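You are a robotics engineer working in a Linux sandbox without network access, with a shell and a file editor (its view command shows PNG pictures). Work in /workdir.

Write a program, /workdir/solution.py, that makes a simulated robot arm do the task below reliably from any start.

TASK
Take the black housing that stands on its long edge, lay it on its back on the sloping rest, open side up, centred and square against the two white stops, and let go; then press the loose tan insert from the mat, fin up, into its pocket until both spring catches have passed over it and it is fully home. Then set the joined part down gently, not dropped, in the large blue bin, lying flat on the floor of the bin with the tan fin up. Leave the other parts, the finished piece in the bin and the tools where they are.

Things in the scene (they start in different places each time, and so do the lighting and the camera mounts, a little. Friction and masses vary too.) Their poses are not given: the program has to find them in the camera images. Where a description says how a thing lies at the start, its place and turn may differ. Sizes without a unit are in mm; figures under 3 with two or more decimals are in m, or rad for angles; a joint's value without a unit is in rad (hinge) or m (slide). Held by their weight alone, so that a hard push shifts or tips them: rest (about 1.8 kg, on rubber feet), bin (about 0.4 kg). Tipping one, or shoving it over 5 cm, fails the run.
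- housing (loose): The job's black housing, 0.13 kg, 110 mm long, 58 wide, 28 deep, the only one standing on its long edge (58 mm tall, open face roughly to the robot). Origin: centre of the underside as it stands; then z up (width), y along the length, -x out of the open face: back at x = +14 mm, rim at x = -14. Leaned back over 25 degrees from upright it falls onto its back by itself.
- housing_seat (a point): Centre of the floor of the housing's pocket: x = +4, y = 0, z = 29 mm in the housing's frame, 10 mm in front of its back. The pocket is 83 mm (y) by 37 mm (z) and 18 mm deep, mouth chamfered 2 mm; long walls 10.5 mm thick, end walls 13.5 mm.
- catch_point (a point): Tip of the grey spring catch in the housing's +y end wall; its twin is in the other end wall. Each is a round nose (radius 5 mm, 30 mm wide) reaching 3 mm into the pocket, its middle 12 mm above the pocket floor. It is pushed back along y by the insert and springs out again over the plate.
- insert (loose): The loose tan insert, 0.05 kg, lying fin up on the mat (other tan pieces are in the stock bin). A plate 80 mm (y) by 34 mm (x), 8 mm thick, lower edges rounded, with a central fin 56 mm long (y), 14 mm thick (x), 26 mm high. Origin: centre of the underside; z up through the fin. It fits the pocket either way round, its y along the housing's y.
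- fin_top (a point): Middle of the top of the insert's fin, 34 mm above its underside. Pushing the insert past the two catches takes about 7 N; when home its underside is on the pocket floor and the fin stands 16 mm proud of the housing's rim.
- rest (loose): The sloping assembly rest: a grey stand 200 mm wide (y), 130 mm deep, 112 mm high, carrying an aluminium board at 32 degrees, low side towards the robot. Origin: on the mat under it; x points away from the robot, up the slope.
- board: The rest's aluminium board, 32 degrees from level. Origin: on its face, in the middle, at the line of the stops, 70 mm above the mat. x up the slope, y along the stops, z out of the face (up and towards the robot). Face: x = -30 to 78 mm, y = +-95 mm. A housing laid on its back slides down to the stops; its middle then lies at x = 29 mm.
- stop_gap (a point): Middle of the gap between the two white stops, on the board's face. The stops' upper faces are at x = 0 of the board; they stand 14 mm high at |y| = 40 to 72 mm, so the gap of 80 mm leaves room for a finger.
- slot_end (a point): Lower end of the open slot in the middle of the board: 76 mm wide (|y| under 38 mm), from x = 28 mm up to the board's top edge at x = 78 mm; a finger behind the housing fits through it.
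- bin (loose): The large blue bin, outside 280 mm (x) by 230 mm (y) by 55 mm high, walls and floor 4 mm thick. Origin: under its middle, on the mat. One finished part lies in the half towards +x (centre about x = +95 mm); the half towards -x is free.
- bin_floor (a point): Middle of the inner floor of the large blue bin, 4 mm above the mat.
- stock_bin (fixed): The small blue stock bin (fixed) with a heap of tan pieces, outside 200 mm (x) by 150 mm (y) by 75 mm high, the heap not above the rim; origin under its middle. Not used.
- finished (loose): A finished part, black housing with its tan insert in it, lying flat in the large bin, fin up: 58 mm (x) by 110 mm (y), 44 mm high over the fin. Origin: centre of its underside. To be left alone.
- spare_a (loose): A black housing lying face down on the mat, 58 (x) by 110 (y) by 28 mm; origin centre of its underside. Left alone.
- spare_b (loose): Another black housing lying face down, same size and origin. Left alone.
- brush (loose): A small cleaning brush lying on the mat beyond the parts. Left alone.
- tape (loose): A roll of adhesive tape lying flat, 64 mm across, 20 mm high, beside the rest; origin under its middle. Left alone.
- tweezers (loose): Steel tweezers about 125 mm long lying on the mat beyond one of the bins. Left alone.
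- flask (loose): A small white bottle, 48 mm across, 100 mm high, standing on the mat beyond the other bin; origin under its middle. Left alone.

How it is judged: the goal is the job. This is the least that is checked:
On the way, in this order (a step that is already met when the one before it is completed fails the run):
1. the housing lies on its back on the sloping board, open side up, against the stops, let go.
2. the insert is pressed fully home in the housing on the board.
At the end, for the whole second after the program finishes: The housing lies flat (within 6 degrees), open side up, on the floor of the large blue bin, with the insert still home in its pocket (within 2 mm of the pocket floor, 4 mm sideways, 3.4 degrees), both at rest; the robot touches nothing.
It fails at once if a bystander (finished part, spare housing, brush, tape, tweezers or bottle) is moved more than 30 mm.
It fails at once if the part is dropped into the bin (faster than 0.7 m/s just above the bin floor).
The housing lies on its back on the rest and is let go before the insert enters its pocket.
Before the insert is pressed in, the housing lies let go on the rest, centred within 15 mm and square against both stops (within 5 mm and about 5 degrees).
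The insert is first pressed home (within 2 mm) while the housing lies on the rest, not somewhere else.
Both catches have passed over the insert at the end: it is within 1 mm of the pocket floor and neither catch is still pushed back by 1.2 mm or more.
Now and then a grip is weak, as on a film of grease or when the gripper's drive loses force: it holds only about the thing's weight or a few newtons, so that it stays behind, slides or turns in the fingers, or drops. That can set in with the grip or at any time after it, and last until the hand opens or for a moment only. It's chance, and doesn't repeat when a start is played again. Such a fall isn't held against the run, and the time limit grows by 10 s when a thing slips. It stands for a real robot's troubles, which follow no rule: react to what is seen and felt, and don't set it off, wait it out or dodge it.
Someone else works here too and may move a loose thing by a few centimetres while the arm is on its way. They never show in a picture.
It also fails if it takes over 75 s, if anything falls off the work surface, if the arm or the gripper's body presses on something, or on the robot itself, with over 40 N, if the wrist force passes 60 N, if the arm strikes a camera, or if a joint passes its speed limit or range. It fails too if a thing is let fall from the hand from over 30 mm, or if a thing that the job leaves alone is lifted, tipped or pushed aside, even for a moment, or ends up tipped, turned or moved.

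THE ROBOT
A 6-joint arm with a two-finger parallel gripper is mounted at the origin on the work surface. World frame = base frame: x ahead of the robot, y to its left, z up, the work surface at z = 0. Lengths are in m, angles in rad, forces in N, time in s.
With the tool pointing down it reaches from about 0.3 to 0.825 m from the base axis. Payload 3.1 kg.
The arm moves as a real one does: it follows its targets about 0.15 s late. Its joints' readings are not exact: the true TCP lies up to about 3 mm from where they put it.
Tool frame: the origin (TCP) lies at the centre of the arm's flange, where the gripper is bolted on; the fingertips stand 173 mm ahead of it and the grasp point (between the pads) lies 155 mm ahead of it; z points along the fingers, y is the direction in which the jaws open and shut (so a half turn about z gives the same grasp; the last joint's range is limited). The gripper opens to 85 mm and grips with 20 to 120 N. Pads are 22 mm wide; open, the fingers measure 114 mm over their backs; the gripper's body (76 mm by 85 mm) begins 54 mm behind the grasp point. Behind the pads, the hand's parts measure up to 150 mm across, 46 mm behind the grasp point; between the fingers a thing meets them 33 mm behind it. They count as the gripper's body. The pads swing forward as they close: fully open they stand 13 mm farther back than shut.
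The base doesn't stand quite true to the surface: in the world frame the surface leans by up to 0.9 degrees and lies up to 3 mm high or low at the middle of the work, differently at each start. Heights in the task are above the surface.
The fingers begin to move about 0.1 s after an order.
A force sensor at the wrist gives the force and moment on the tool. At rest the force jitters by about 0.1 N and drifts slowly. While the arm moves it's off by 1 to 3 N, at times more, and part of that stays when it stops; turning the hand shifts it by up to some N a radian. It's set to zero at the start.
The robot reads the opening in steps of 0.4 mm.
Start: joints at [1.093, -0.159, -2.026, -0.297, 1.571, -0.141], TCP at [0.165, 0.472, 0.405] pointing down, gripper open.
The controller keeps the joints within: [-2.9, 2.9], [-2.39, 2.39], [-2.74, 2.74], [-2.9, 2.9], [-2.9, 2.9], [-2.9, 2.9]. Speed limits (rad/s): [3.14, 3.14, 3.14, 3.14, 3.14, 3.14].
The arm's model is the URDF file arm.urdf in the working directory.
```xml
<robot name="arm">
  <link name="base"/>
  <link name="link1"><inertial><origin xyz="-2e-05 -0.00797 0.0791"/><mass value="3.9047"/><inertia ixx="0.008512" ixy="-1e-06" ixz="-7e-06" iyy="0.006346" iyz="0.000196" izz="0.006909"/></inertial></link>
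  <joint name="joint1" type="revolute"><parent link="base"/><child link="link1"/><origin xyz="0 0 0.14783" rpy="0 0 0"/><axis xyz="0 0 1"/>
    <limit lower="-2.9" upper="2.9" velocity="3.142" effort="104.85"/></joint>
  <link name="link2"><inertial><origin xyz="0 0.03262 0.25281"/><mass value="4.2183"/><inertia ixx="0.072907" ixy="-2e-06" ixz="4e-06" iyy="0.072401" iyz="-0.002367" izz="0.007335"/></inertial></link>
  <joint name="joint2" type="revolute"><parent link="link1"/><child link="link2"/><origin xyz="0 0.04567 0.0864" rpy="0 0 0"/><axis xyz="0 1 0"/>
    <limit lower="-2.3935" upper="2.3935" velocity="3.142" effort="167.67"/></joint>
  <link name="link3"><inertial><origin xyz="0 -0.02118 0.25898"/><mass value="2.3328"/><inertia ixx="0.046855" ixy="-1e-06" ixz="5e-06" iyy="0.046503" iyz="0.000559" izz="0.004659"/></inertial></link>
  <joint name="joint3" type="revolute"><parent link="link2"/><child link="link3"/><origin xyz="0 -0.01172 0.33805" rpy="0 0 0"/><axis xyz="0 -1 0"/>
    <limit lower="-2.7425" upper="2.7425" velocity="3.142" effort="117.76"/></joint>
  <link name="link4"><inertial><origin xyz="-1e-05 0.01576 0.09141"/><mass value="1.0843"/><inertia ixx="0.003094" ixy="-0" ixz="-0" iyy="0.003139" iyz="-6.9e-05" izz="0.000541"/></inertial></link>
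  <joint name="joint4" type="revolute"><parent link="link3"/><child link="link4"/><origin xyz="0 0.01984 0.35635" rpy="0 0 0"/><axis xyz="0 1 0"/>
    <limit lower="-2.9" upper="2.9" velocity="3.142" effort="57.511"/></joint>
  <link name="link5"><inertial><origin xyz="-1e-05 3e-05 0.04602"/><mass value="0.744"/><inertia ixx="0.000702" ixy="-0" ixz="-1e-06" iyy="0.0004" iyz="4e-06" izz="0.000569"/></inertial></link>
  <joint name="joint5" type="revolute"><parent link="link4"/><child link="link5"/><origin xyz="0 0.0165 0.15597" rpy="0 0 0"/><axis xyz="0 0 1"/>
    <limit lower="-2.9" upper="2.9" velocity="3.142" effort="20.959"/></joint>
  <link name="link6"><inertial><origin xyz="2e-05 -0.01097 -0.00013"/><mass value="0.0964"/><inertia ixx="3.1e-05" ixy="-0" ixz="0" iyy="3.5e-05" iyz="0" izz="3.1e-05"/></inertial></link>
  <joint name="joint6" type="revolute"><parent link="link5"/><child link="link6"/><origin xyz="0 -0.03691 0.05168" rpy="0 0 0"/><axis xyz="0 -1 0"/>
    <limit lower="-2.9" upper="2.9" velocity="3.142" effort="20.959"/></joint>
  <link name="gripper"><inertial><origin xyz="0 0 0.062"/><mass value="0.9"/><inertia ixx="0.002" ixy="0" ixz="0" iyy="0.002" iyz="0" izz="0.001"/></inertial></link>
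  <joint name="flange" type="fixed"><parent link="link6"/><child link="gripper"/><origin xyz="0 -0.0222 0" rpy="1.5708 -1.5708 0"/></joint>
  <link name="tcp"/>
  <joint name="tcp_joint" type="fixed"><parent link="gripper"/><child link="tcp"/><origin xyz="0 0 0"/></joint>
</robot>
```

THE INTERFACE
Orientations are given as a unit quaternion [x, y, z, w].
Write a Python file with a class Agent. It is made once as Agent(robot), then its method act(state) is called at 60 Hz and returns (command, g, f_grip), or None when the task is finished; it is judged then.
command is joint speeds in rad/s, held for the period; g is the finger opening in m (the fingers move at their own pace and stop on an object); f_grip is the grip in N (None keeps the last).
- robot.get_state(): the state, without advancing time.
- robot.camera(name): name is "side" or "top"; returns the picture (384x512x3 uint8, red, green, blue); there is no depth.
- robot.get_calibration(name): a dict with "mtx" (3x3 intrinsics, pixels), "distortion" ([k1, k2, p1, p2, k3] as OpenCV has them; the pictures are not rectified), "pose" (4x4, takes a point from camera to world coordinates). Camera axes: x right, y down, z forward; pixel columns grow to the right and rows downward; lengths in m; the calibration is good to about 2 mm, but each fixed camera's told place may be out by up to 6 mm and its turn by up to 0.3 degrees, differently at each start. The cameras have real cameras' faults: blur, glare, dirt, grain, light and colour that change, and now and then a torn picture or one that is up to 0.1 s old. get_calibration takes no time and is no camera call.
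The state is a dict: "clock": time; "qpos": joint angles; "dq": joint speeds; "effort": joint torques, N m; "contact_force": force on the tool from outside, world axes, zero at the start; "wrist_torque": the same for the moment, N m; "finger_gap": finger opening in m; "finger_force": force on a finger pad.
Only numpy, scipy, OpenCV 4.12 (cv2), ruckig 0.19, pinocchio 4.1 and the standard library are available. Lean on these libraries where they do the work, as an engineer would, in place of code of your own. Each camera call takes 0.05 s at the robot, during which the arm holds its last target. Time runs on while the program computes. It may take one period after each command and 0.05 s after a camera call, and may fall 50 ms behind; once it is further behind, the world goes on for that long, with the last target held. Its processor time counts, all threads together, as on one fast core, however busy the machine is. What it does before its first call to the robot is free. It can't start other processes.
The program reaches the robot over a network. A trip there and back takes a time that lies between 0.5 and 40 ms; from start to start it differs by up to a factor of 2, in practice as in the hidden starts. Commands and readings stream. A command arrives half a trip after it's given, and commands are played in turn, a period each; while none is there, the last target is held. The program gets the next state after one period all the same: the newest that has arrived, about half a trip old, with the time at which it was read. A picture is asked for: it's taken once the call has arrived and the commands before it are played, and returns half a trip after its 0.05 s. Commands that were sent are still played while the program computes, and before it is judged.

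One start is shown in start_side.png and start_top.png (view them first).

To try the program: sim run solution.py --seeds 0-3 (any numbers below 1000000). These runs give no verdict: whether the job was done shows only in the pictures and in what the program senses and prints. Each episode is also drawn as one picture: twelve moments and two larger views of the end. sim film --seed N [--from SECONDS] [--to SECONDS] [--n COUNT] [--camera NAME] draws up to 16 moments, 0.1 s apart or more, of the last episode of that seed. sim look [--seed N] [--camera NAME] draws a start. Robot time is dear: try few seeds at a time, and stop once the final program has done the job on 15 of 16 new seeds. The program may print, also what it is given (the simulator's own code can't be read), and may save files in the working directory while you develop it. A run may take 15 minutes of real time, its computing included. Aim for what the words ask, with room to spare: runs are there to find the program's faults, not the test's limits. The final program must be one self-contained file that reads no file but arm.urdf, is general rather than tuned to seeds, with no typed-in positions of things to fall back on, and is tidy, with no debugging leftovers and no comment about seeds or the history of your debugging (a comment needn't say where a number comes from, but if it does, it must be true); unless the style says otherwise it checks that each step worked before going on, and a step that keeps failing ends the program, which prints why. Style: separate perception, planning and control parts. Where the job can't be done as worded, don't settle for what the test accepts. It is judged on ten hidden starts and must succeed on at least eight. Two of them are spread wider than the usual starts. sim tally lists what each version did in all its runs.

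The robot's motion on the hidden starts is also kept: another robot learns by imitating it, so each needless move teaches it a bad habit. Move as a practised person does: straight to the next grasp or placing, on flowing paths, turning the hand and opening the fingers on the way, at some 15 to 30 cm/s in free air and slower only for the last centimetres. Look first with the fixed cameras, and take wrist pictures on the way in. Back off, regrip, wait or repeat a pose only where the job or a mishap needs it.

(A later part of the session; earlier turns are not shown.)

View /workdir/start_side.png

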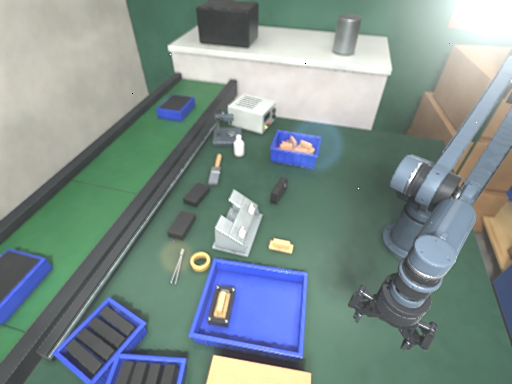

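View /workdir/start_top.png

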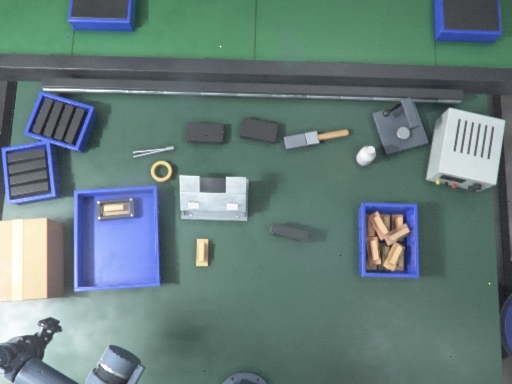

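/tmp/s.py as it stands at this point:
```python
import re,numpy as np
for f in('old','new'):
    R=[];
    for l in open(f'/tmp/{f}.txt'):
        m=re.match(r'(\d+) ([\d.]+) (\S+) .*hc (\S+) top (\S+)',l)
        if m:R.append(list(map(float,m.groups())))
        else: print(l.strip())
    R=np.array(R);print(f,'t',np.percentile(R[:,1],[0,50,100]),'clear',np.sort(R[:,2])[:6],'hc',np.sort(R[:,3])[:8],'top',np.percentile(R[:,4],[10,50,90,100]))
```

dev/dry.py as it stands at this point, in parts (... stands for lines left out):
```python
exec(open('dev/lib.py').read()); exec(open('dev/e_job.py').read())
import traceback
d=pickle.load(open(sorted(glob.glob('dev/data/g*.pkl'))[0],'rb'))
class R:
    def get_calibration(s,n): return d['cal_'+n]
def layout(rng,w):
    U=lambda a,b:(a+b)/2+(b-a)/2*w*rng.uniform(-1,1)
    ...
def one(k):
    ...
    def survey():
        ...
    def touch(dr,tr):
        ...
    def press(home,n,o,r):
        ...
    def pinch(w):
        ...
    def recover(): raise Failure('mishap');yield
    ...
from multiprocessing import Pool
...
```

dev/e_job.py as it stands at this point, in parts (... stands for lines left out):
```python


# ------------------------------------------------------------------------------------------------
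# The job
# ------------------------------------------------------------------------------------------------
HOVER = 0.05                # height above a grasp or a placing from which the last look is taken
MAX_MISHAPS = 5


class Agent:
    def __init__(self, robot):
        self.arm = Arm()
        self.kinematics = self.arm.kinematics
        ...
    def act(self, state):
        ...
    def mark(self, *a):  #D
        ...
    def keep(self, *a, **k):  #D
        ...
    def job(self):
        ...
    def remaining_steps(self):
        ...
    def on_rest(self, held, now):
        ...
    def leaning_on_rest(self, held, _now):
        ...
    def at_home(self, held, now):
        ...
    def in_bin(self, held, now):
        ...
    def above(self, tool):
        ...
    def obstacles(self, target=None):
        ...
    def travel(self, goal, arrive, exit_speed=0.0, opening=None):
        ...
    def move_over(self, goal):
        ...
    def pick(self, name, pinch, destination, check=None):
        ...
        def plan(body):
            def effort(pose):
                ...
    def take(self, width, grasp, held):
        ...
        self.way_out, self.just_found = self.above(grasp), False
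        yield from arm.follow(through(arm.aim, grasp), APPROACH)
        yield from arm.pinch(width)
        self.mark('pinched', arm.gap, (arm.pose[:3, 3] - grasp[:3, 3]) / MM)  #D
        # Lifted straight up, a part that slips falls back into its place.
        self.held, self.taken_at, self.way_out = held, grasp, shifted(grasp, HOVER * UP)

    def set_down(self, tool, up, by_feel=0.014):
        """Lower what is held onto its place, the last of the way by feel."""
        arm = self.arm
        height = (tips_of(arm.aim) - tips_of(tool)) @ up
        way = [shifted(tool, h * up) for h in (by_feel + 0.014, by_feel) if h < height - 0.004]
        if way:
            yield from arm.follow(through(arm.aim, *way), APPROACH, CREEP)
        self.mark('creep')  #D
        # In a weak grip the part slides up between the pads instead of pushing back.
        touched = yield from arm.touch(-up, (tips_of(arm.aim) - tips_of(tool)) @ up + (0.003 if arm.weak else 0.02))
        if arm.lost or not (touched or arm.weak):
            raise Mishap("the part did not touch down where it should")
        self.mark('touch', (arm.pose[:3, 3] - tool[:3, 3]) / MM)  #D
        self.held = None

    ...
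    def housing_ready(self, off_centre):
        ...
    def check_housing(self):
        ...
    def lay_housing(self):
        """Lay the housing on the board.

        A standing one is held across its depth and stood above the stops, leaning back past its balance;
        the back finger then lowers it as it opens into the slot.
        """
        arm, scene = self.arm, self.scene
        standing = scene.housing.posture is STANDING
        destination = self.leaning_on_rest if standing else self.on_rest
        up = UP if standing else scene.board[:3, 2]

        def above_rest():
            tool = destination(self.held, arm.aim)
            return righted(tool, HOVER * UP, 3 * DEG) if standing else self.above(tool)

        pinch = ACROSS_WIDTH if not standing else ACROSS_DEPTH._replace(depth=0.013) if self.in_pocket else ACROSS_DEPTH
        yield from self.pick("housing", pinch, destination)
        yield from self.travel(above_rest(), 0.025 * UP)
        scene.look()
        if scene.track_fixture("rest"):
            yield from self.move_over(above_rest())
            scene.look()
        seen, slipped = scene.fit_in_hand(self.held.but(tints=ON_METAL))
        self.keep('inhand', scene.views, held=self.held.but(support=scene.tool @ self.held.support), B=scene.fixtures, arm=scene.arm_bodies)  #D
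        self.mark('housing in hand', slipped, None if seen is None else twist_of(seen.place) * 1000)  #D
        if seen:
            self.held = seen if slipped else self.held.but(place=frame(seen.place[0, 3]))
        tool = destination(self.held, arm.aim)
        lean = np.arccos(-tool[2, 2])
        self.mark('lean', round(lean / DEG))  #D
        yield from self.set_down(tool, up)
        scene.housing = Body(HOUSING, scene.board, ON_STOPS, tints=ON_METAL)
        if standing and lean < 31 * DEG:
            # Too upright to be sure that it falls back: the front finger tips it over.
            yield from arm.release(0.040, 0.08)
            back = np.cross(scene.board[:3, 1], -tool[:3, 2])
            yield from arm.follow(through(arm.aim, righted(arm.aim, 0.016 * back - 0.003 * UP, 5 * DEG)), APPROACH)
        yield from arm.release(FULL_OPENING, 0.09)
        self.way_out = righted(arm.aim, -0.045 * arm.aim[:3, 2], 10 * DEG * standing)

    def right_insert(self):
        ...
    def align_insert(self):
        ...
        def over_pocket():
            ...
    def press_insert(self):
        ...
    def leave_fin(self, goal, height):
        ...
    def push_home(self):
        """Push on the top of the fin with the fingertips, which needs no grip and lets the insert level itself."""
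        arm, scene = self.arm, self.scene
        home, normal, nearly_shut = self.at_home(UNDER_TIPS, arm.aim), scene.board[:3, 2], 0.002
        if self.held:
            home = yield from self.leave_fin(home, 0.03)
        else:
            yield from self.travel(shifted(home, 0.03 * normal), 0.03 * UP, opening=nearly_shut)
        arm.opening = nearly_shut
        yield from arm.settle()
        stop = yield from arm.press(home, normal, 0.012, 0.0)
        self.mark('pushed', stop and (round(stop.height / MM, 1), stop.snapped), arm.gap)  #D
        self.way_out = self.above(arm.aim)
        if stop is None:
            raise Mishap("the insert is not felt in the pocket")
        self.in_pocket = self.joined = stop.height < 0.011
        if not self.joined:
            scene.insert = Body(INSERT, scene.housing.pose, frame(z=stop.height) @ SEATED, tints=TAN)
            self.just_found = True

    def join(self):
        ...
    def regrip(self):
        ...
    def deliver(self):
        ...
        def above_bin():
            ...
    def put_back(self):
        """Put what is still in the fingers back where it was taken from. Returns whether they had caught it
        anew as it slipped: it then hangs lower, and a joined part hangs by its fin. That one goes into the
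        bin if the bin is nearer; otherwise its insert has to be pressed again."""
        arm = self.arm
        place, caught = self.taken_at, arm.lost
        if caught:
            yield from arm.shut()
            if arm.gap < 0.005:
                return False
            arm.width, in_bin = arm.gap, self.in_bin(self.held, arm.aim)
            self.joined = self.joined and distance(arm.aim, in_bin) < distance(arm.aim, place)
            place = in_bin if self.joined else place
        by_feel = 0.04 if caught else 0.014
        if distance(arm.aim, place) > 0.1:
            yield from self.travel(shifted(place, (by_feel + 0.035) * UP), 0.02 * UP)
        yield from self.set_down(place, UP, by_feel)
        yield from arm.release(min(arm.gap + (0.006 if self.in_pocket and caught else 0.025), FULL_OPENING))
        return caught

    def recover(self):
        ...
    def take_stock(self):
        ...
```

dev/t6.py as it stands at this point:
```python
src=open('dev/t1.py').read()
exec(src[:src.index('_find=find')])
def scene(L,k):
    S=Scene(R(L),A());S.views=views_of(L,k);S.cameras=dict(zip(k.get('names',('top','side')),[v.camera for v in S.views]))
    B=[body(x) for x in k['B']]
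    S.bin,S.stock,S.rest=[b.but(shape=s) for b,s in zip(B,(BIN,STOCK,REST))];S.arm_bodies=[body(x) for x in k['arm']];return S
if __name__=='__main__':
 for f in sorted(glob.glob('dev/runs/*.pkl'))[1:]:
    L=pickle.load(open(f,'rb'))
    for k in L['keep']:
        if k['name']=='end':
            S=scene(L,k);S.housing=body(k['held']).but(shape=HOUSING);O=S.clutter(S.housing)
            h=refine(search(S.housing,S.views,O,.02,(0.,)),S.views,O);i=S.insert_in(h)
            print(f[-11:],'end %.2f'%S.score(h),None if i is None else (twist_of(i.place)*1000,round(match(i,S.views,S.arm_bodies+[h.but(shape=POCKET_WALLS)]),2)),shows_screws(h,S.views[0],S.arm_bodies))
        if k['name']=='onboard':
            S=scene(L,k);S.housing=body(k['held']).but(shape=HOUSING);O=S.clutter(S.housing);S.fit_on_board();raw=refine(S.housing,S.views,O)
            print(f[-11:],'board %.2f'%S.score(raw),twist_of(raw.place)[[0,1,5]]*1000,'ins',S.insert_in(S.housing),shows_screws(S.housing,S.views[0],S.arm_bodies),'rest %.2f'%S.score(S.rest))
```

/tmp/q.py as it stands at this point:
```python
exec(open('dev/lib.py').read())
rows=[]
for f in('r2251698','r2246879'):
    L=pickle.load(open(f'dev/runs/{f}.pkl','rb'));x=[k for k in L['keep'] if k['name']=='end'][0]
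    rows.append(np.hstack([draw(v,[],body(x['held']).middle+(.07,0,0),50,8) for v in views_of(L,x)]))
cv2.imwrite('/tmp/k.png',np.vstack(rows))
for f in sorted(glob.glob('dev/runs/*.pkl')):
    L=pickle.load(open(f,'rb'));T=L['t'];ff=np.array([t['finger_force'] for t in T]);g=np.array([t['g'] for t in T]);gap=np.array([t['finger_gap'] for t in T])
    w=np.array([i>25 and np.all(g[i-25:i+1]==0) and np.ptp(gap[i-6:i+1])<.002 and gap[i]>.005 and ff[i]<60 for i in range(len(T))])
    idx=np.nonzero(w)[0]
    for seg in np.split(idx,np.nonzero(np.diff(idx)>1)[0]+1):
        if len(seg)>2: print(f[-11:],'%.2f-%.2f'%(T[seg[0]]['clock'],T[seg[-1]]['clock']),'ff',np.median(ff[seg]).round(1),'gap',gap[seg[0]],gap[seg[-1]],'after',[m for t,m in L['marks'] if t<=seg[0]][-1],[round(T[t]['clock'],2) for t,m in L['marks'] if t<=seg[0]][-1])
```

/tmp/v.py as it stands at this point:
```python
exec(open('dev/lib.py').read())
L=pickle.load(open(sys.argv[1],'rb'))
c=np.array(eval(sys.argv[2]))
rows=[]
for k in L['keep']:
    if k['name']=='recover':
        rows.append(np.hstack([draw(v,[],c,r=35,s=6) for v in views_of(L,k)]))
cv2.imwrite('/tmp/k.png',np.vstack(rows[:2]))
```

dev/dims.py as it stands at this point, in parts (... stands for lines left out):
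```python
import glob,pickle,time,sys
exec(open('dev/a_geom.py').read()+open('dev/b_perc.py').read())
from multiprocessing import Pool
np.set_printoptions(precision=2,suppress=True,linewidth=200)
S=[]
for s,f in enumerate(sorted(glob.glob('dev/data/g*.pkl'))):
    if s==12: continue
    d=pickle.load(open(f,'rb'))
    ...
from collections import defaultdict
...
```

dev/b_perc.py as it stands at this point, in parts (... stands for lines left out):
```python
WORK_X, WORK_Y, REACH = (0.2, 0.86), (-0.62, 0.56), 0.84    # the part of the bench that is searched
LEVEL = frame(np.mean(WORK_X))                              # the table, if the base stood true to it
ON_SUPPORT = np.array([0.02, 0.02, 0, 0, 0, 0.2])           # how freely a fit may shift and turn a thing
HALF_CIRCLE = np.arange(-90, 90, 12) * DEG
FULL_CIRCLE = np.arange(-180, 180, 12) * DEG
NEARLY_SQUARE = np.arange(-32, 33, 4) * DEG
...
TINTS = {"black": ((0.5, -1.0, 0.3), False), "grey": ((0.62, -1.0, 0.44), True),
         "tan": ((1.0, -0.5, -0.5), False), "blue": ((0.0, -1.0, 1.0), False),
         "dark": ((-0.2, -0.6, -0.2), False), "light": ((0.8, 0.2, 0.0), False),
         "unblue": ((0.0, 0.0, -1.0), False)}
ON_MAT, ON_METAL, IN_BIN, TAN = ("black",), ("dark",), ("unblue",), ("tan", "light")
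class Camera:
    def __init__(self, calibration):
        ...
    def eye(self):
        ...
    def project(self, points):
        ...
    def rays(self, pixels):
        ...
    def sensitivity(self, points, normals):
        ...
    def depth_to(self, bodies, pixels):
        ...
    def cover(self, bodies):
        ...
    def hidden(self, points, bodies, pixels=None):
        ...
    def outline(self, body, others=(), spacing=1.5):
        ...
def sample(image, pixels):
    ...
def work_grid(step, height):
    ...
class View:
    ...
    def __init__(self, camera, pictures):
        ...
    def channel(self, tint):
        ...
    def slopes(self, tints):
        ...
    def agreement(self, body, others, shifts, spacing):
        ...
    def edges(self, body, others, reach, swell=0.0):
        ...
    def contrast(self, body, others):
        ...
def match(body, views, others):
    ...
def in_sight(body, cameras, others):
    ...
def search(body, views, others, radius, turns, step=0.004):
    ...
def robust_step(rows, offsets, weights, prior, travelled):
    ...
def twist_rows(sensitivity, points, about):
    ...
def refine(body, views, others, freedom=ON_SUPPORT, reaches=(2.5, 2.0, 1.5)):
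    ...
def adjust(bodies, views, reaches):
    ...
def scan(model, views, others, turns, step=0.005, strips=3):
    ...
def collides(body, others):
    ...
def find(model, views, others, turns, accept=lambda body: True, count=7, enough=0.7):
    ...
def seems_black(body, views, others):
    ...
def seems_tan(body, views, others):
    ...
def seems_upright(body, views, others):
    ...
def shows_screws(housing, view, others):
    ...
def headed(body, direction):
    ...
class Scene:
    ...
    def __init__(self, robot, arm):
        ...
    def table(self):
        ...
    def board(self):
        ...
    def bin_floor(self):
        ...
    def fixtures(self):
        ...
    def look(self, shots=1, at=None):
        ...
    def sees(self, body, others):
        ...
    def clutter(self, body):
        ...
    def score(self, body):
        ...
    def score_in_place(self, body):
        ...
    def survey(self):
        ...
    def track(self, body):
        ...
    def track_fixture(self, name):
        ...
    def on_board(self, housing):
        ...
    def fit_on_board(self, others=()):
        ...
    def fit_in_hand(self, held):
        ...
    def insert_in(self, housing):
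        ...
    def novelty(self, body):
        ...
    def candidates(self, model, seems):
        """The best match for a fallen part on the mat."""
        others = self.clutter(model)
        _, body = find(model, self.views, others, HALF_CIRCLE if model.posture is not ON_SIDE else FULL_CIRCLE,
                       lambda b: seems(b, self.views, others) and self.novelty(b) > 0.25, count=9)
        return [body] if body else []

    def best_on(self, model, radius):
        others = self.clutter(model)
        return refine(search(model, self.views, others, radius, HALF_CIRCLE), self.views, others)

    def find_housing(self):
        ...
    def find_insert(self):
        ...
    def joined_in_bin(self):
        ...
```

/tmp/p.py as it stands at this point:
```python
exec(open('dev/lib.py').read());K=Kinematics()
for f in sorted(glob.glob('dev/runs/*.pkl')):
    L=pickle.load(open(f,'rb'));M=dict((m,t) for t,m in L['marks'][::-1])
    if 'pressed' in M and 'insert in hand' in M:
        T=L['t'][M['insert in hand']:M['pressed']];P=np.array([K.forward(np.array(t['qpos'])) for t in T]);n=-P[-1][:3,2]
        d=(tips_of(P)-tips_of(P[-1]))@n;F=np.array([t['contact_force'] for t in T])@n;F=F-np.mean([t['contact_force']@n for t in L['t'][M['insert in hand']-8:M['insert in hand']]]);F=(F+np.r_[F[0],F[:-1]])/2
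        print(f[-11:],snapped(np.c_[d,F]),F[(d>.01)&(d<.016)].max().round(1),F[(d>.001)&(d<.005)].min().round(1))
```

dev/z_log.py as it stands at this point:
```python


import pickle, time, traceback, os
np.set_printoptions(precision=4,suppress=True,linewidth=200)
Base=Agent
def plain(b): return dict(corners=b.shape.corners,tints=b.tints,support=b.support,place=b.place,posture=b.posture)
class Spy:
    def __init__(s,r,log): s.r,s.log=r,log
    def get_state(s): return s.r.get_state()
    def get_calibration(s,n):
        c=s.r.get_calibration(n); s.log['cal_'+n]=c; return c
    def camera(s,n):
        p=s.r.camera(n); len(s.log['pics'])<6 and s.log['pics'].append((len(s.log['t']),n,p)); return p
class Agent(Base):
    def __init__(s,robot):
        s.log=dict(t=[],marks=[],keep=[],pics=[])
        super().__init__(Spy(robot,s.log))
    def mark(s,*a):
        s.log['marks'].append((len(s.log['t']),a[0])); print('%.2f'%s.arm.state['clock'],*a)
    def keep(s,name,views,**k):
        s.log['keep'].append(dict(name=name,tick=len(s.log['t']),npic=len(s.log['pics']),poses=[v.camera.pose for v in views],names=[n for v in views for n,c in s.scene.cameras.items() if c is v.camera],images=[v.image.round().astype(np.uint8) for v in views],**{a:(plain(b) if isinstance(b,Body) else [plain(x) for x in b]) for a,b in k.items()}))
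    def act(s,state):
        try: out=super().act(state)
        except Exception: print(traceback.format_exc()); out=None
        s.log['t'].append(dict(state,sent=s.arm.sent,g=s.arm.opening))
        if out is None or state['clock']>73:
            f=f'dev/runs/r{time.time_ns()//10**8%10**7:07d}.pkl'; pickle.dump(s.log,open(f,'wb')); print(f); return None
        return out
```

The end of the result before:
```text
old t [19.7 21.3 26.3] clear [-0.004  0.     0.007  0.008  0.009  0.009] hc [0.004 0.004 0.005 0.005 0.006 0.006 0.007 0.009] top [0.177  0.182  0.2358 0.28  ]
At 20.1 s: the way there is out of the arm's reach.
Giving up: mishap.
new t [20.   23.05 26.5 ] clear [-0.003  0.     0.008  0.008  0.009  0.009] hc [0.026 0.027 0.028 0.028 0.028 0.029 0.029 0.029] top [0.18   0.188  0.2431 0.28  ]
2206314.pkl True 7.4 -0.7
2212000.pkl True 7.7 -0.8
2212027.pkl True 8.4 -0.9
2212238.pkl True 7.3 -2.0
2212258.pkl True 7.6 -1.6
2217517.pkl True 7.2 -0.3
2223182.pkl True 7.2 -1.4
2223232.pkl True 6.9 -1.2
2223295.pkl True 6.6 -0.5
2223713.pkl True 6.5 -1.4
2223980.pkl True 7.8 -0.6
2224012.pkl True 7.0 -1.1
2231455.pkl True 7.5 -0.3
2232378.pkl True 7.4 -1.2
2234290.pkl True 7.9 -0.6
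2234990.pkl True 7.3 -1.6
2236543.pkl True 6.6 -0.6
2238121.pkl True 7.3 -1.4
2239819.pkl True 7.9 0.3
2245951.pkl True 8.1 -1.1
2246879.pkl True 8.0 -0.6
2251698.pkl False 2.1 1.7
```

```bash
cd /workdir; python - <<'E'
p='dev/e_job.py';s=open(p).read()
a="""            yield from self.travel(shifted(home, 0.03 * normal), 0.03 * UP, opening=nearly_shut)
"""
assert a in s
s=s.replace(a,"""            yield from self.travel(eased(self.kinematics, shifted(home, 0.03 * normal)), 0.03 * UP, opening=nearly_shut)
""")
open(p,'w').write(s)
E
cat > dev/y_push.py <<'E'


_press=Arm.press
def press(a,home,n,o,r):
    if r==0.0: return (yield from _press(a,home,n,o,r))
    z=a.wrench(8);g=_press(a,home,n,o,r)
    for _ in g:
        yield
        if (a.wrench()-z)[:3]@n>1.8 and (tips_of(a.pose)-tips_of(home))@n<0.017: break
    a.target=np.array(a.state['qpos']);return Stop(0.004,False,STILL)
Arm.press=press
_lean=Agent.leaning_on_rest
Agent.leaning_on_rest=lambda s,h,n: shifted(_lean(s,h,n),OFF*s.scene.board[:3,1])
if VANT:
    _ph=Agent.push_home
    def ph(s):
        if s.held:
            yield from s.leave_fin(s.at_home(UNDER_TIPS,s.arm.aim),0.03);s.in_pocket=False;raise Mishap('TEST')
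        yield from _ph(s)
    Agent.push_home=ph
E
(cat dev/[a-e]_*.py dev/z_log.py; echo; echo "OFF,VANT=0.017,0"; cat dev/y_push.py) > dev/trial.py; sim run dev/trial.py --seeds 35 | sed 's/np\.float..//g'
(cat dev/[a-e]_*.py dev/z_log.py; echo; echo "OFF,VANT=0.0,1"; cat dev/y_push.py) > dev/trial.py; sim run dev/trial.py --seeds 301 | sed 's/np\.float..//g'; sim tally | tail -3
```

```text
seed 35: ran (28.15 s, 1.38 s of it while the program computed)
  peaks (forces smoothed over 0.04 s; joint_speed as a share of its limit): {'wrist_N': 16.44, 'joint_speed': 0.5}; upsets: ['housing was moved 22 mm at 3.1 s']
  printed:
    1.47 to housing
    4.03 looked 1 0.31 [ 0.0016 -0.022  -0.0003]
    4.61 looked 1 0.56 [0. 0. 0.]
    5.86 pinched 0.026424 [0.3708 0.5636 0.7064]
    7.59 housing in hand False [ 2.4889  2.7679 -0.3001  0.5655  0.1657 29.533 ]
    7.59 lean 36
    8.26 creep
    8.91 touch [-0.173  -0.0243  0.3987]
    9.64 to insert
    11.61 on board [29.     11.8347] 0.63
    11.61 looked 2 0.73 [0. 0. 0.]
    12.81 pinched 0.011744 [0.2376 0.0506 0.6613]
    14.72 insert in hand [ 1.6359  3.5278  3.1016  0.4051  0.4124 20.2285] [29.     12.2783]
    16.47 pressed (4.0, False, array([0., 0., 0.])) [-0.1635 -0.1031 11.217 ]
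    19.63 pushed ((1.4), np.False_) 0.0018349999999999998
    21.50 pinched 0.056518 [-0.1633 -0.3822  0.3975]
    24.94 creep
    25.56 touch [ 0.0819 -0.3117  3.0116]
    Done: the joined part lies in the bin.
    dev/runs/r2254736.pkl
seed 35 drawn, picture: /workdir/pics/film_74_35.png
1 run
seed 301: ran (58.78 s, 4.89 s of it while the program computed)
  peaks (forces smoothed over 0.04 s; joint_speed as a share of its limit): {'wrist_N': 23.82, 'joint_speed': 0.5}; upsets: ['housing was moved 23 mm at 3.2 s']
  printed:
    0.68 to housing
    4.03 looked 1 0.15 [0.0221 0.0011 0.    ]
    4.62 looked 1 0.51 [0. 0. 0.]
    5.91 pinched 0.026424 [ 0.2125 -0.2484  0.5293]
    8.04 housing in hand False [ 6.0773  1.1597 -5.0471 -0.5304  0.8349 17.1354]
    8.04 lean 44
    8.84 creep
    9.61 touch [-0.0097 -0.5267 -3.6916]
    10.32 to insert
    12.32 on board [29.      6.5364] 0.47
    12.32 on board [29.      6.6396] 0.51
    12.32 looked 2 0.07 [0. 0. 0.]
    14.45 pinched 0.011744 [ 0.0599 -0.005   0.2038]
    16.52 insert in hand [ 2.8339  0.2139 -1.9067  0.323  -0.3149 -1.8735] [29.      6.6436]
    18.22 pressed (4.0, False, array([0., 0., 0.])) [-0.0391 -0.0327 14.7523]
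    At 18.8 s: TEST.
    20.27 stock None ('dark',) [0.6305 0.0021 0.0966] False [ 0.4897 -0.0581  0.0118] True False False
    20.27 to housing
    23.30 looked 2 0.34 [0. 0. 0.]
    24.46 pinched 0.056151 [ 0.1832 -0.5059  2.3004]
    25.46 housing in hand True [-14.733  -18.3274   1.935   -0.2421   1.7989 518.634 ]
    25.46 lean 43
    At 26.6 s: the hand bumped into something.
    27.56 creep
    28.01 touch [-0.5222  0.3672  6.7009]
    28.89 stayed? 0.3505156647925283
    30.52 stock None ('dark',) [ 0.6339 -0.0143  0.0966] False [ 0.4874 -0.0574  0.0118] True False False
    33.77 pinched 0.051379999999999995 [-0.0125 -1.0835  0.5838]
    35.86 creep
    36.29 touch [0.1362 0.6528 6.9859]
    36.52 to insert
    37.88 on board [29.     8.143] 0.48
    37.88 on board [29.      8.1406] 0.52
    37.88 looked 2 0.09 [0. 0. 0.]
    40.00 pinched 0.011744 [0.018  0.1548 0.204 ]
    41.85 insert in hand [  0.0538   3.8883  -5.133   -0.7758   0.0176 -15.3906] [29.     7.874]
    43.92 pressed (4.0, False, array([0., 0., 0.])) [-0.0444  0.3905  5.7722]
    At 44.6 s: TEST.
    45.99 stock None ('dark',) [ 0.634  -0.0146  0.0966] False [ 0.6273 -0.0194  0.1085] False True False
    51.04 pushed ((-2.5), np.False_) 0.0018349999999999998
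    52.86 pinched 0.056151 [-0.0403 -0.5486  2.0109]
    55.68 creep
    56.15 touch [-0.2232  0.9342  6.5505]
    Done: the joined part lies in the bin.
    dev/runs/r2256817.pkl
seed 301 drawn, picture: /workdir/pics/film_75_301.png
1 run
version 25, dev/trial.py: 1 runs, on seeds 301; peak wrist force 18 N, highest fall 1 mm, largest shift of a thing to be left alone 0 mm
version 26, dev/trial.py: 1 runs, on seeds 35; peak wrist force 16 N, highest fall 1 mm, largest shift of a thing to be left alone 0 mm
version 27, dev/trial.py: 1 runs, on seeds 301; peak wrist force 24 N, highest fall 42 mm, largest shift of a thing to be left alone 0 mm
```

```bash
cd /workdir; cat > /tmp/p.py <<'E'
src=open('dev/t6.py').read();exec(src[:src.index("if __name__")]);K=Kinematics();ims=[]
for f in('r2254736','r2256817'):
    L=pickle.load(open(f'dev/runs/{f}.pkl','rb'))
    for e,m in L['marks']:
      if m in('pushed','pressed'):
        T=L['t'][e-(150 if m=='pushed' else 70):e+(0 if m=='pushed' else 25)];P=np.array([K.forward(np.array(t['qpos'])) for t in T]);n=-P[-1][:3,2]
        d=(tips_of(P)-tips_of(K.forward(np.array(L['t'][e]['qpos']))))@n*1000;F=np.array([t['contact_force'] for t in T]);F=F-F[:3].mean(0)
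        im=np.full((260,360,3),255,np.uint8);cv2.line(im,(0,220),(460,220),(200,200,200));cv2.putText(im,f+m,(5,15),0,.5,(0,0,0))
        for Y,c in((F@n,(255,0,0)),(F@P[-1][:3,0],(0,0,255)),(F@P[-1][:3,1],(0,160,0))): cv2.polylines(im,[np.c_[320-d*12,220-Y*10].astype(np.int32)],False,c,1,cv2.LINE_AA)
        ims.append(im)
t=[]
for k in L['keep']:
    if k['name']=='recover' or (k['name'] in('inhand','pick') and 1000<k['tick']<1500):
        S=scene(L,k);h=body(k['held']).but(shape=HOUSING)
        if k['name']=='recover': h=S.best_on(Body(HOUSING,S.board,ON_STOPS,tints=ON_METAL),.06);print(k['tick'],twist_of(h.place)*1000,S.score(h),[(round(match(h,[v],S.clutter(h)),2),len(v.camera.outline(h,S.clutter(h))[0])) for v in S.views])
        for v in S.views: t.append(draw(v,[h],h.middle,30,6,S.arm_bodies));cv2.putText(t[-1],k['name'],(5,15),0,.5,(0,0,255))
while len(t)%5:t.append(t[0]*0)
cv2.imwrite('/tmp/k.png',np.vstack([np.hstack(ims)]+[np.hstack(t[i:i+5]) for i in range(0,len(t),5)]))
E
python /tmp/p.py
```

View /tmp/k.png

```text
1057 [ 27.813  25.029   0.      0.     -0.    -27.544] 0.47678863170535063 [(0.5, 76), (0.4, 48)]
1533 [28.7    8.223  0.     0.    -0.    -1.945] 0.5058917851411096 [(0.56, 76), (0.38, 48)]
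2320 [29.451  7.85   0.     0.    -0.    -4.71 ] 0.49945021045300386 [(0.59, 76), (0.32, 48)]
```

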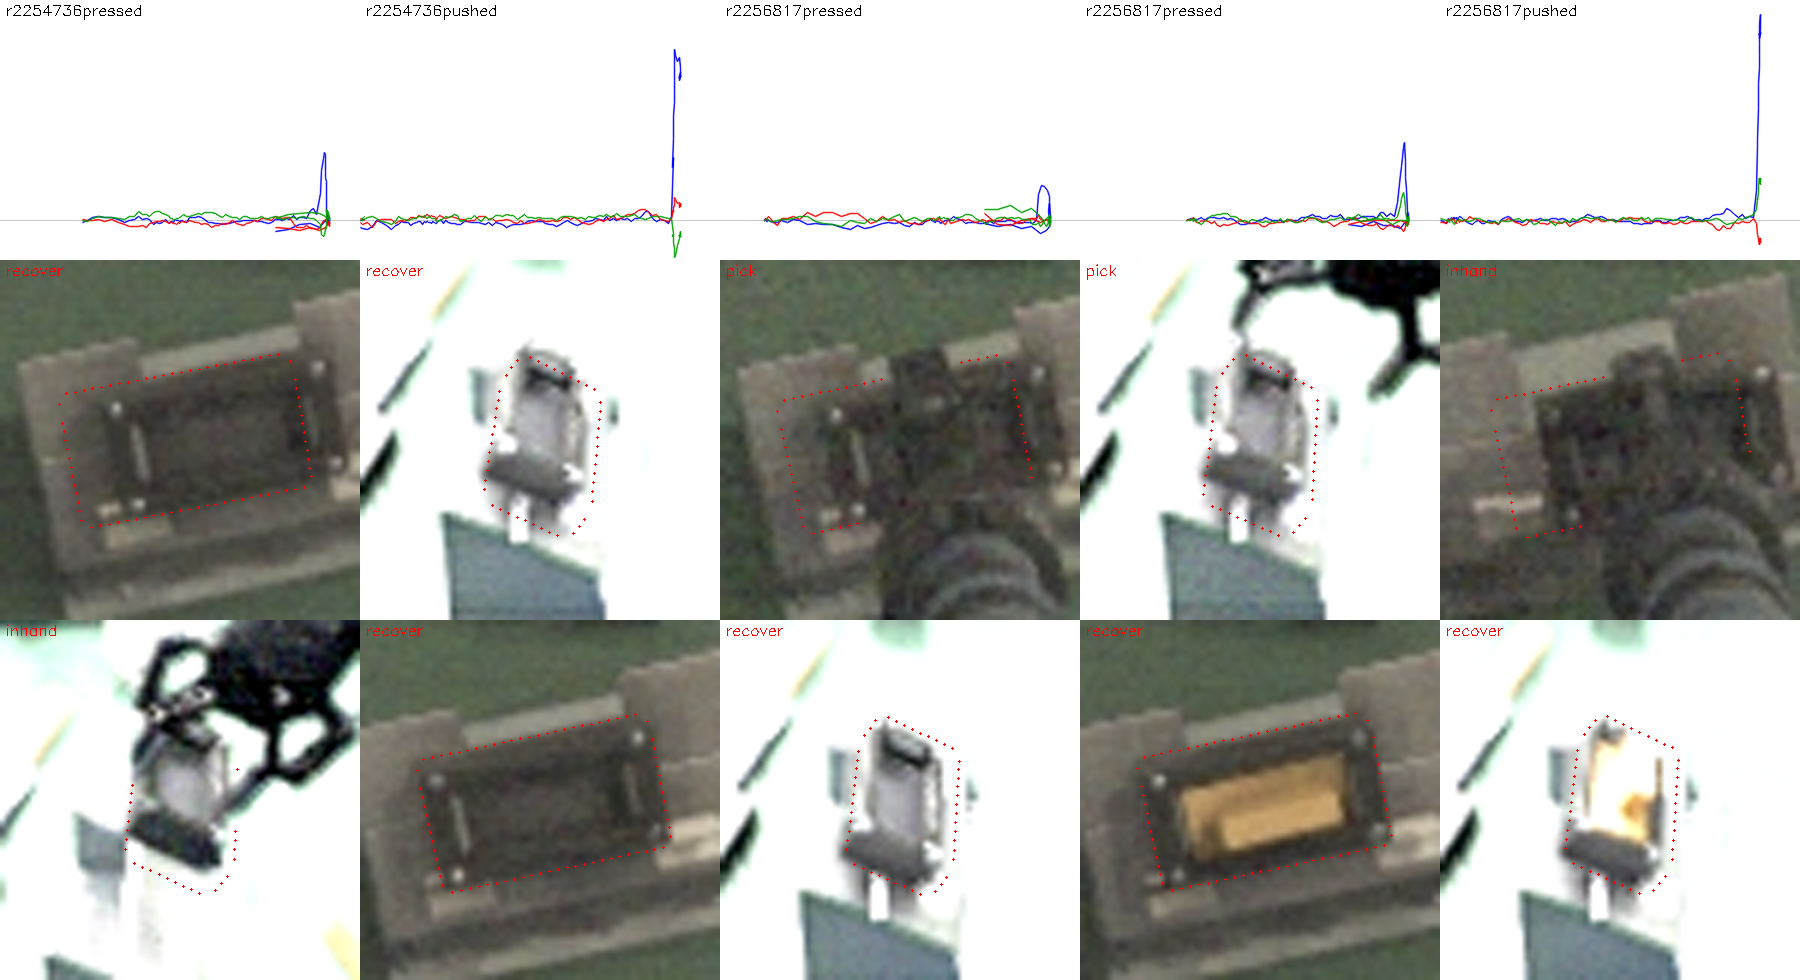

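```bash
cd /workdir; cat > /tmp/q.py <<'E'
exec(open('dev/lib.py').read())
K=Kinematics();L=pickle.load(open('dev/runs/r2254736.pkl','rb'));M=dict((m,t) for t,m in L['marks'][::-1])
T=L['t'][M['pressed']-12:M['pushed']];P=np.array([K.forward(np.array(t['qpos'])) for t in T]);E=P[-1]
F0=np.mean([t['contact_force'] for t in T[:3]],0)
for i,(t,p) in enumerate(zip(T,P)):
  if i<34 or i%6==0:
    f=t['contact_force']-F0
    print('%.2f'%t['clock'],(tips_of(p)-tips_of(E))@E[:3,:3]*1000,f@E[:3,:3],'%.4f %.1f'%(t['finger_gap'],t['finger_force']))
E
python /tmp/q.py; sim film --seed 35 --from 16.3 --to 19.5 --n 4 --camera side
```

```text
16.27 [ 0.797 -2.887 -5.612] [ 0.009  0.017 -0.029] 0.0117 70.7
16.28 [ 0.791 -2.886 -5.313] [-0.06  -0.026  0.149] 0.0117 70.7
16.30 [ 0.785 -2.884 -5.016] [ 0.05   0.009 -0.12 ] 0.0117 70.7
16.32 [ 0.779 -2.885 -4.717] [0.038 0.152 0.048] 0.0117 70.7
16.33 [ 0.719 -2.886 -4.431] [-0.548  0.166 -0.425] 0.0117 70.8
16.35 [ 0.637 -2.864 -4.166] [-0.97   0.062  0.026] 0.0117 70.8
16.37 [ 0.582 -2.834 -3.893] [-1.001  0.138 -0.154] 0.0117 70.7
16.38 [ 0.558 -2.814 -3.606] [-0.946  0.258 -0.205] 0.0117 70.7
16.40 [ 0.576 -2.812 -3.303] [-0.751  0.126 -0.065] 0.0117 70.7
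16.42 [ 0.598 -2.813 -2.999] [-1.077  0.057 -0.851] 0.0117 70.8
16.43 [ 0.598 -2.783 -2.732] [-1.102  0.016 -1.033] 0.0117 70.8
16.45 [ 0.582 -2.749 -2.46 ] [-1.158 -0.129 -0.495] 0.0117 70.8
16.47 [ 0.56  -2.707 -2.2  ] [-0.993 -0.55  -2.592] 0.0117 71.1
16.48 [ 0.525 -2.606 -2.037] [-0.741 -1.548 -4.872] 0.0117 71.4
16.50 [ 0.486 -2.451 -1.925] [-0.4   -1.698 -6.074] 0.0117 71.5
16.52 [ 0.422 -2.283 -1.802] [-0.417 -1.469 -6.736] 0.0117 71.6
16.53 [ 0.372 -2.236 -1.699] [-0.388 -1.067 -6.405] 0.0117 71.6
16.55 [ 0.347 -2.253 -1.693] [-0.255 -0.804 -4.793] 0.0117 71.4
16.57 [ 0.337 -2.251 -1.708] [-0.48  -1.026 -4.182] 0.0117 71.3
16.58 [ 0.373 -2.255 -1.682] [-0.289 -0.714 -3.792] 0.0125 52.9
16.60 [ 0.41  -2.3   -1.622] [-0.313  0.992 -0.905] 0.0143 0.4
16.62 [ 0.453 -2.405 -1.505] [-0.575  0.669  0.189] 0.0165 0.0
16.63 [ 0.47  -2.548 -1.413] [-0.901 -0.031  0.117] 0.0187 0.1
16.65 [ 0.471 -2.59  -1.391] [-0.441 -0.167  0.088] 0.0195 0.2
16.67 [ 0.45  -2.502 -1.438] [-0.334  0.157  0.433] 0.0198 0.1
16.68 [ 0.418 -2.39  -1.536] [-0.407  0.483 -0.1  ] 0.0198 0.1
16.70 [ 0.404 -2.336 -1.592] [-0.592  0.396 -0.524] 0.0198 0.1
16.72 [ 0.416 -2.358 -1.559] [-0.566  0.564 -0.368] 0.0198 0.1
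16.73 [ 0.447 -2.448 -1.488] [-0.456  0.376 -0.39 ] 0.0198 0.1
16.75 [ 0.469 -2.525 -1.433] [-0.574  0.034 -0.129] 0.0198 0.0
16.77 [ 0.469 -2.522 -1.468] [-0.574 -0.018  0.521] 0.0198 0.0
16.78 [ 0.448 -2.38  -1.75 ] [-0.952  0.204  0.164] 0.0198 0.1
16.80 [ 0.441 -2.197 -2.257] [-1.241  0.543  0.799] 0.0198 0.1
16.82 [ 0.51  -2.019 -2.998] [-0.955  0.653  0.431] 0.0198 0.2
16.87 [ 1.14  -1.935 -5.881] [-0.989  0.061  1.208] 0.0198 0.1
16.97 [  2.635  -1.544 -14.715] [-0.073  0.168 -0.175] 0.0198 0.0
17.07 [  2.242  -1.131 -23.248] [-0.275  0.693 -0.658] 0.0198 0.0
17.17 [  1.67   -1.551 -27.083] [-0.807 -0.089 -0.419] 0.0198 0.0
17.27 [  1.168  -2.253 -27.989] [-0.686 -0.05   0.124] 0.0081 0.0
17.37 [  0.815  -2.587 -28.119] [-0.76   0.386  0.007] 0.0018 0.0
17.47 [  0.814  -2.573 -28.132] [-0.487  0.491 -0.029] 0.0018 0.0
17.57 [  0.852  -3.152 -27.343] [-1.357  0.265  0.398] 0.0018 0.0
17.67 [  0.147  -4.966 -24.839] [-0.615  0.032 -0.162] 0.0018 0.0
17.77 [ -0.985  -4.819 -22.918] [-0.893  0.264 -0.162] 0.0018 0.0
17.87 [ -0.732  -4.194 -21.632] [-0.342  0.59  -0.281] 0.0018 0.0
17.97 [ -0.299  -3.704 -20.825] [-0.371  0.429 -0.127] 0.0018 0.0
18.07 [  0.078  -3.366 -20.172] [-0.455  0.068 -0.289] 0.0018 0.0
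18.17 [  0.327  -3.133 -19.055] [-0.378  0.536 -0.097] 0.0018 0.0
18.27 [  0.488  -3.096 -17.407] [-0.785  0.33  -0.223] 0.0018 0.0
18.37 [  0.561  -3.062 -15.645] [-0.584  0.323  0.076] 0.0018 0.0
18.47 [  0.583  -3.037 -13.861] [-0.917  0.654  0.065] 0.0018 0.0
18.57 [  0.582  -3.019 -12.08 ] [-0.9    0.367 -0.291] 0.0018 0.0
18.67 [  0.574  -3.01  -10.296] [-0.865  0.167  0.189] 0.0018 0.0
18.77 [ 0.585 -3.014 -8.502] [-0.627  0.374  0.145] 0.0018 0.0
18.87 [ 0.57  -3.019 -6.713] [-0.664  0.609 -0.518] 0.0018 0.0
18.97 [ 0.714 -2.943 -4.95 ] [-0.55   0.531 -0.541] 0.0018 0.1
19.07 [ 0.72  -2.92  -3.188] [ 0.307  0.377 -0.775] 0.0018 0.3
19.17 [ 0.503 -3.097 -1.303] [-0.782  0.451 -0.408] 0.0018 0.0
19.27 [ 0.302 -2.017 -0.522] [  0.602  -2.074 -10.799] 0.0018 5.2
19.37 [ 0.05  -0.345 -0.213] [  0.967  -2.369 -16.302] 0.0018 8.3
19.47 [-0.    -0.002 -0.   ] [  0.84   -1.361 -14.594] 0.0018 7.3
19.57 [ 0.004  0.001 -0.001] [  0.713  -1.35  -14.683] 0.0018 7.3
picture: /workdir/pics/part_2_35.png
```

```bash
cd /workdir; cat > /tmp/p.py <<'E'
src=open('dev/t6.py').read();exec(src[:src.index("if __name__")]);rows=[]
def dr(v,h,z,r=26,s=11):
    im=draw(v,[],h.middle,r,s);c=np.clip(np.round(v.camera.project(h.middle)).astype(int),r,(512-r,384-r))
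    if z is not None:
      for pts,col in((box((-7,7),(-28,28),(44+z,)),(0,0,255)),(box((-17,17),(-40,40),(18+z,)),(255,255,0)),(box((-29,29),(-55,55),(28,)),(0,255,0))):
        p=(v.camera.project(apply(h.pose,pts))-c+r+.5)*s-.5;cv2.polylines(im,[p[[0,1,3,2]].round().astype(np.int32)],True,col,1,cv2.LINE_AA)
    return im
for f in('r2256817','r2246879'):
    L=pickle.load(open(f'dev/runs/{f}.pkl','rb'));k=[k for k in L['keep'] if k['name']=='recover'][-1];S=scene(L,k);S.housing=body(k['held']).but(shape=HOUSING);S.fit_on_board()
    rows.append(np.hstack([dr(S.views[0],S.housing,z) for z in(None,0,13.5)]))
cv2.imwrite('/tmp/k.png',np.vstack(rows))
E
python /tmp/p.py
```

View /tmp/k.png

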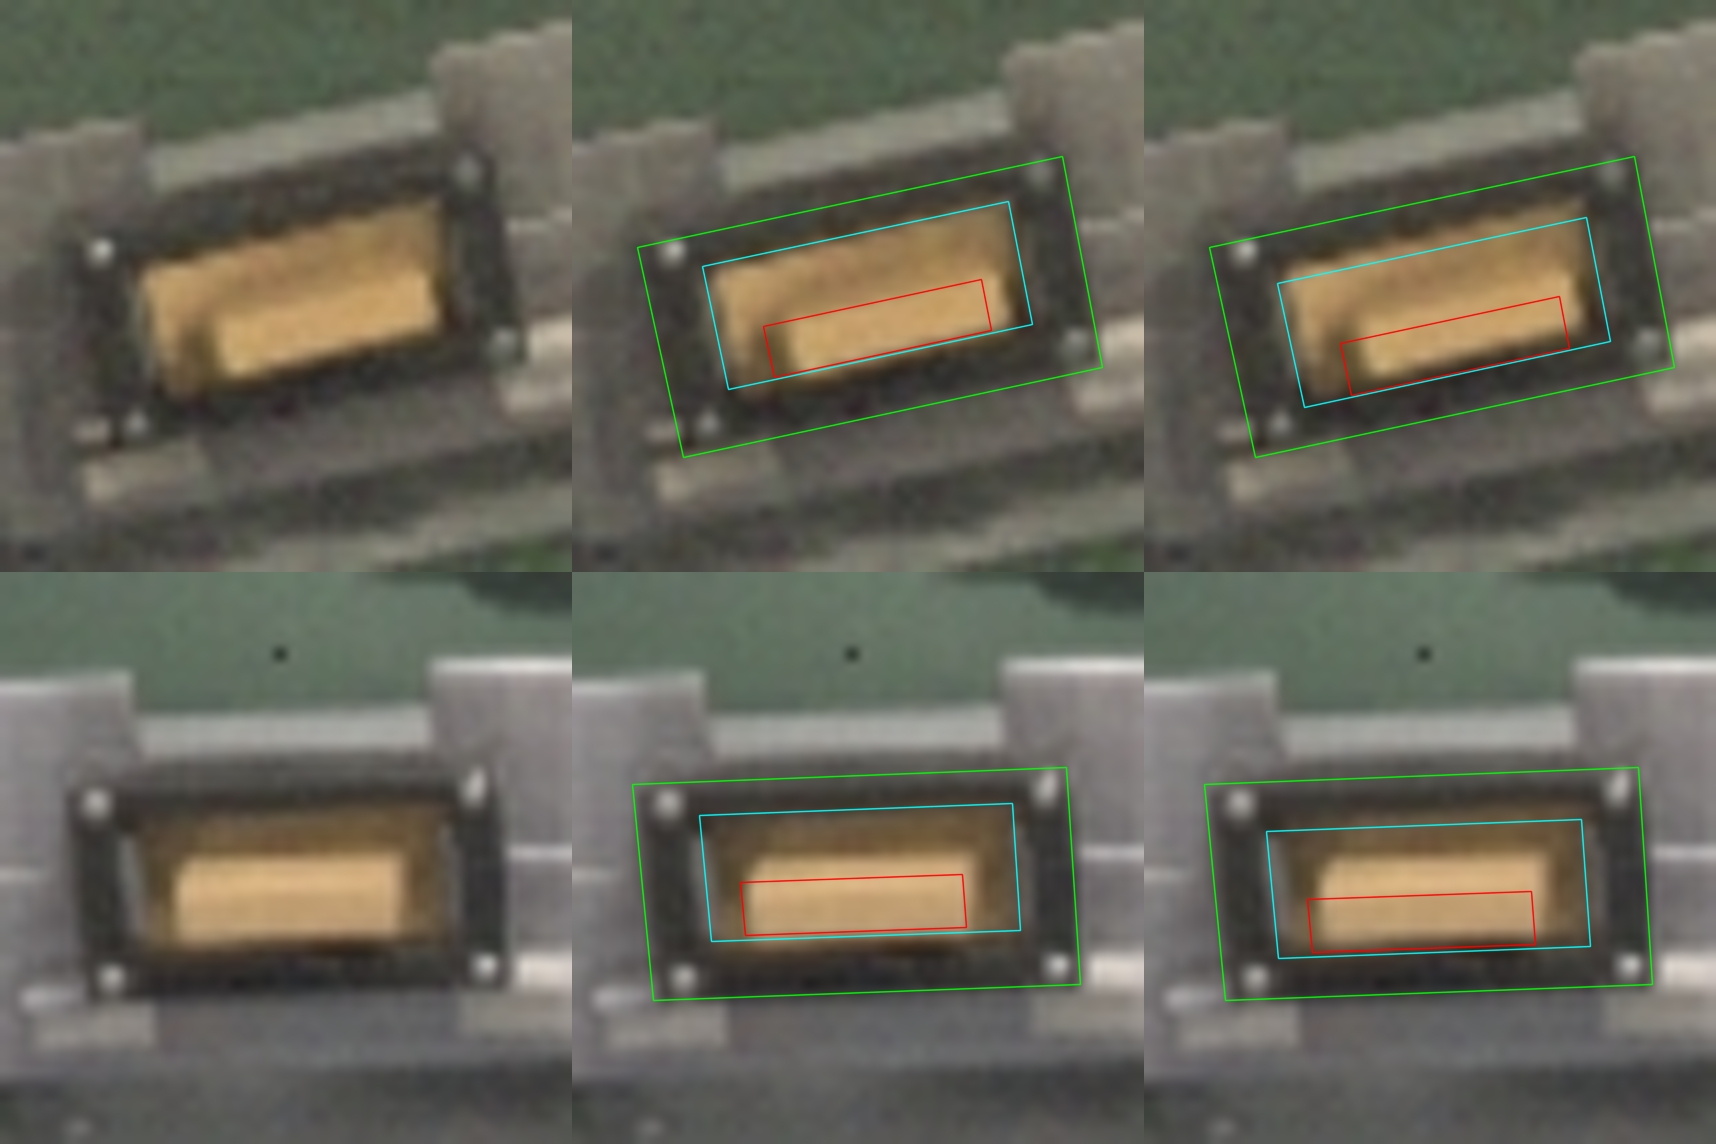

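```bash
cd /workdir; python - <<'E'
def rep(a,b):
    global s
    assert s.count(a)==1,a
    s=s.replace(a,b)
p='dev/b_perc.py';s=open(p).read()
rep("""        others = self.clutter(model)
        return refine(search(model, self.views, others, radius, HALF_CIRCLE), self.views, others)
""","""        \"\"\"The best match within a radius of the model, on its support.\"\"\"
        others = self.clutter(model)
        rough = search(model, self.views, others, radius, HALF_CIRCLE)
        close = search(rough, self.views, others, 0.024, np.arange(-9, 10, 3) * DEG, 0.002)
        return refine(close, self.views, others)
""")
open(p,'w').write(s)
p='dev/e_job.py';s=open(p).read()
rep("yield from self.set_down(tool, up)","yield from self.set_down(tool, up, 0.03 if slipped else BY_FEEL)")
rep("by_feel=0.014)","by_feel=BY_FEEL)")
rep("0.04 if caught else 0.014","0.04 if caught else BY_FEEL")
rep("MAX_MISHAPS = 5","BY_FEEL = 0.014             # height above a placing from which the arm creeps down\nMAX_MISHAPS = 5")
open(p,'w').write(s)
E
cat > /tmp/p.py <<'E'
src=open('dev/t6.py').read();exec(src[:src.index("if __name__")])
for f in sorted(glob.glob('dev/runs/*.pkl'))[1:]:
    L=pickle.load(open(f,'rb'));o=[]
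    for k in L['keep']:
        if k['name']=='onboard' or k['name']=='recover' and k['held']['tints']==ON_METAL:
            S=scene(L,k);S.housing=body(k['held']).but(shape=HOUSING);t=time.time();h=S.best_on(Body(HOUSING,S.board,ON_STOPS,tints=ON_METAL),.06);t=time.time()-t;S.fit_on_board()
            o.append('%.0f/%.0f'%(h.place[1,3]*1000,S.housing.place[1,3]*1000))
    if o:print(f[-11:],*o,round(t,2))
E
OMP_NUM_THREADS=1 python /tmp/p.py
cat > dev/y_off.py <<'E'


_lean=Agent.leaning_on_rest
Agent.leaning_on_rest=lambda s,h,n: shifted(_lean(s,h,n),0.021*s.scene.board[:3,1])
E
cat dev/[a-e]_*.py dev/z_log.py dev/y_off.py | sed "s/state\['clock'\]>73/state['clock']>25/" > dev/trial.py; sim run dev/trial.py --seeds 35 | sed 's/np\.float..//g'
```

```text
2212000.pkl 1/1 0.11
2212027.pkl 2/2 0.09
2212238.pkl -3/-2 0.1
2212258.pkl -6/-6 0.1
2217517.pkl 1/1 0.11
2223182.pkl 0/0 0.1
2223232.pkl -4/-4 0.11
2223295.pkl -0/-0 0.11
2223713.pkl -0/-0 -0/-0 -0/-0 0.1
2223980.pkl 3/3 0.1
2224012.pkl 0/0 0.11
2227206.pkl 2/2 2/2 2/2 2/2 0.1
2230337.pkl 2/2 2/2 2/2 2/2 2/2 2/2 0.11
2231455.pkl 7/7 0.09
2232378.pkl 1/1 6/1 0.11
2234290.pkl 2/2 1/2 1/2 2/2 1/1 1/1 1/1 1/1 0.09
2234990.pkl 3/3 0.1
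2236543.pkl 6/6 6/6 0.09
2238121.pkl 1/1 1/1 1/1 1/1 1/1 1/1 0.1
2239819.pkl 4/4 0.12
2243436.pkl -1/-1 0.09
2245951.pkl -3/-3 0.09
2246879.pkl -1/-1 -0/-0 -1/-1 0.09
2249854.pkl 14/14 14/14 0.09
2251698.pkl 12/12 12/12 12/12 12/12 12/12 12/12 0.1
2254736.pkl 12/12 0.14
2256817.pkl 7/7 7/7 7/7 8/8 8/8 8/8 8/8 0.1
seed 35: ran (26.32 s, 2.37 s of it while the program computed)
  peaks (forces smoothed over 0.04 s; joint_speed as a share of its limit): {'wrist_N': 14.09, 'joint_speed': 0.5}; upsets: ['housing was moved 22 mm at 2.8 s']
  printed:
    1.18 to housing
    3.75 looked 1 0.32 [ 0.0015 -0.0218 -0.0003]
    4.33 looked 1 0.56 [0. 0. 0.]
    5.58 pinched 0.026424 [0.37   0.5762 0.7054]
    7.31 housing in hand False [ 1.9043  2.0233 -0.1072  0.3794  0.0774 38.4032]
    7.31 lean 36
    8.04 creep
    8.71 touch [-0.2138 -0.0574  0.272 ]
    9.44 to insert
    At 11.4 s: the housing does not lie square against the stops.
    13.01 stock None ('dark',) [0.6671 0.0172 0.0951] False [ 0.4401 -0.069   0.0185] False False False
    13.01 to housing
    16.36 looked 2 0.45 [0. 0. 0.]
    17.54 pinched 0.056518 [-0.0281 -0.0355  0.4392]
    18.62 housing in hand False [-2.1222  2.0741  2.6971 -0.073  -0.4906 -2.5809]
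    18.62 lean 32
    19.29 creep
    19.98 touch [-0.4528 -0.0606  0.3544]
    20.38 to insert
    21.99 on board [29.     -0.5759] 0.62
    21.99 looked 2 0.73 [0. 0. 0.]
    23.22 pinched 0.011744 [0.1044 0.0653 0.3572]
    dev/runs/r2259516.pkl
seed 35 drawn, picture: /workdir/pics/film_76_35.png
1 run
```

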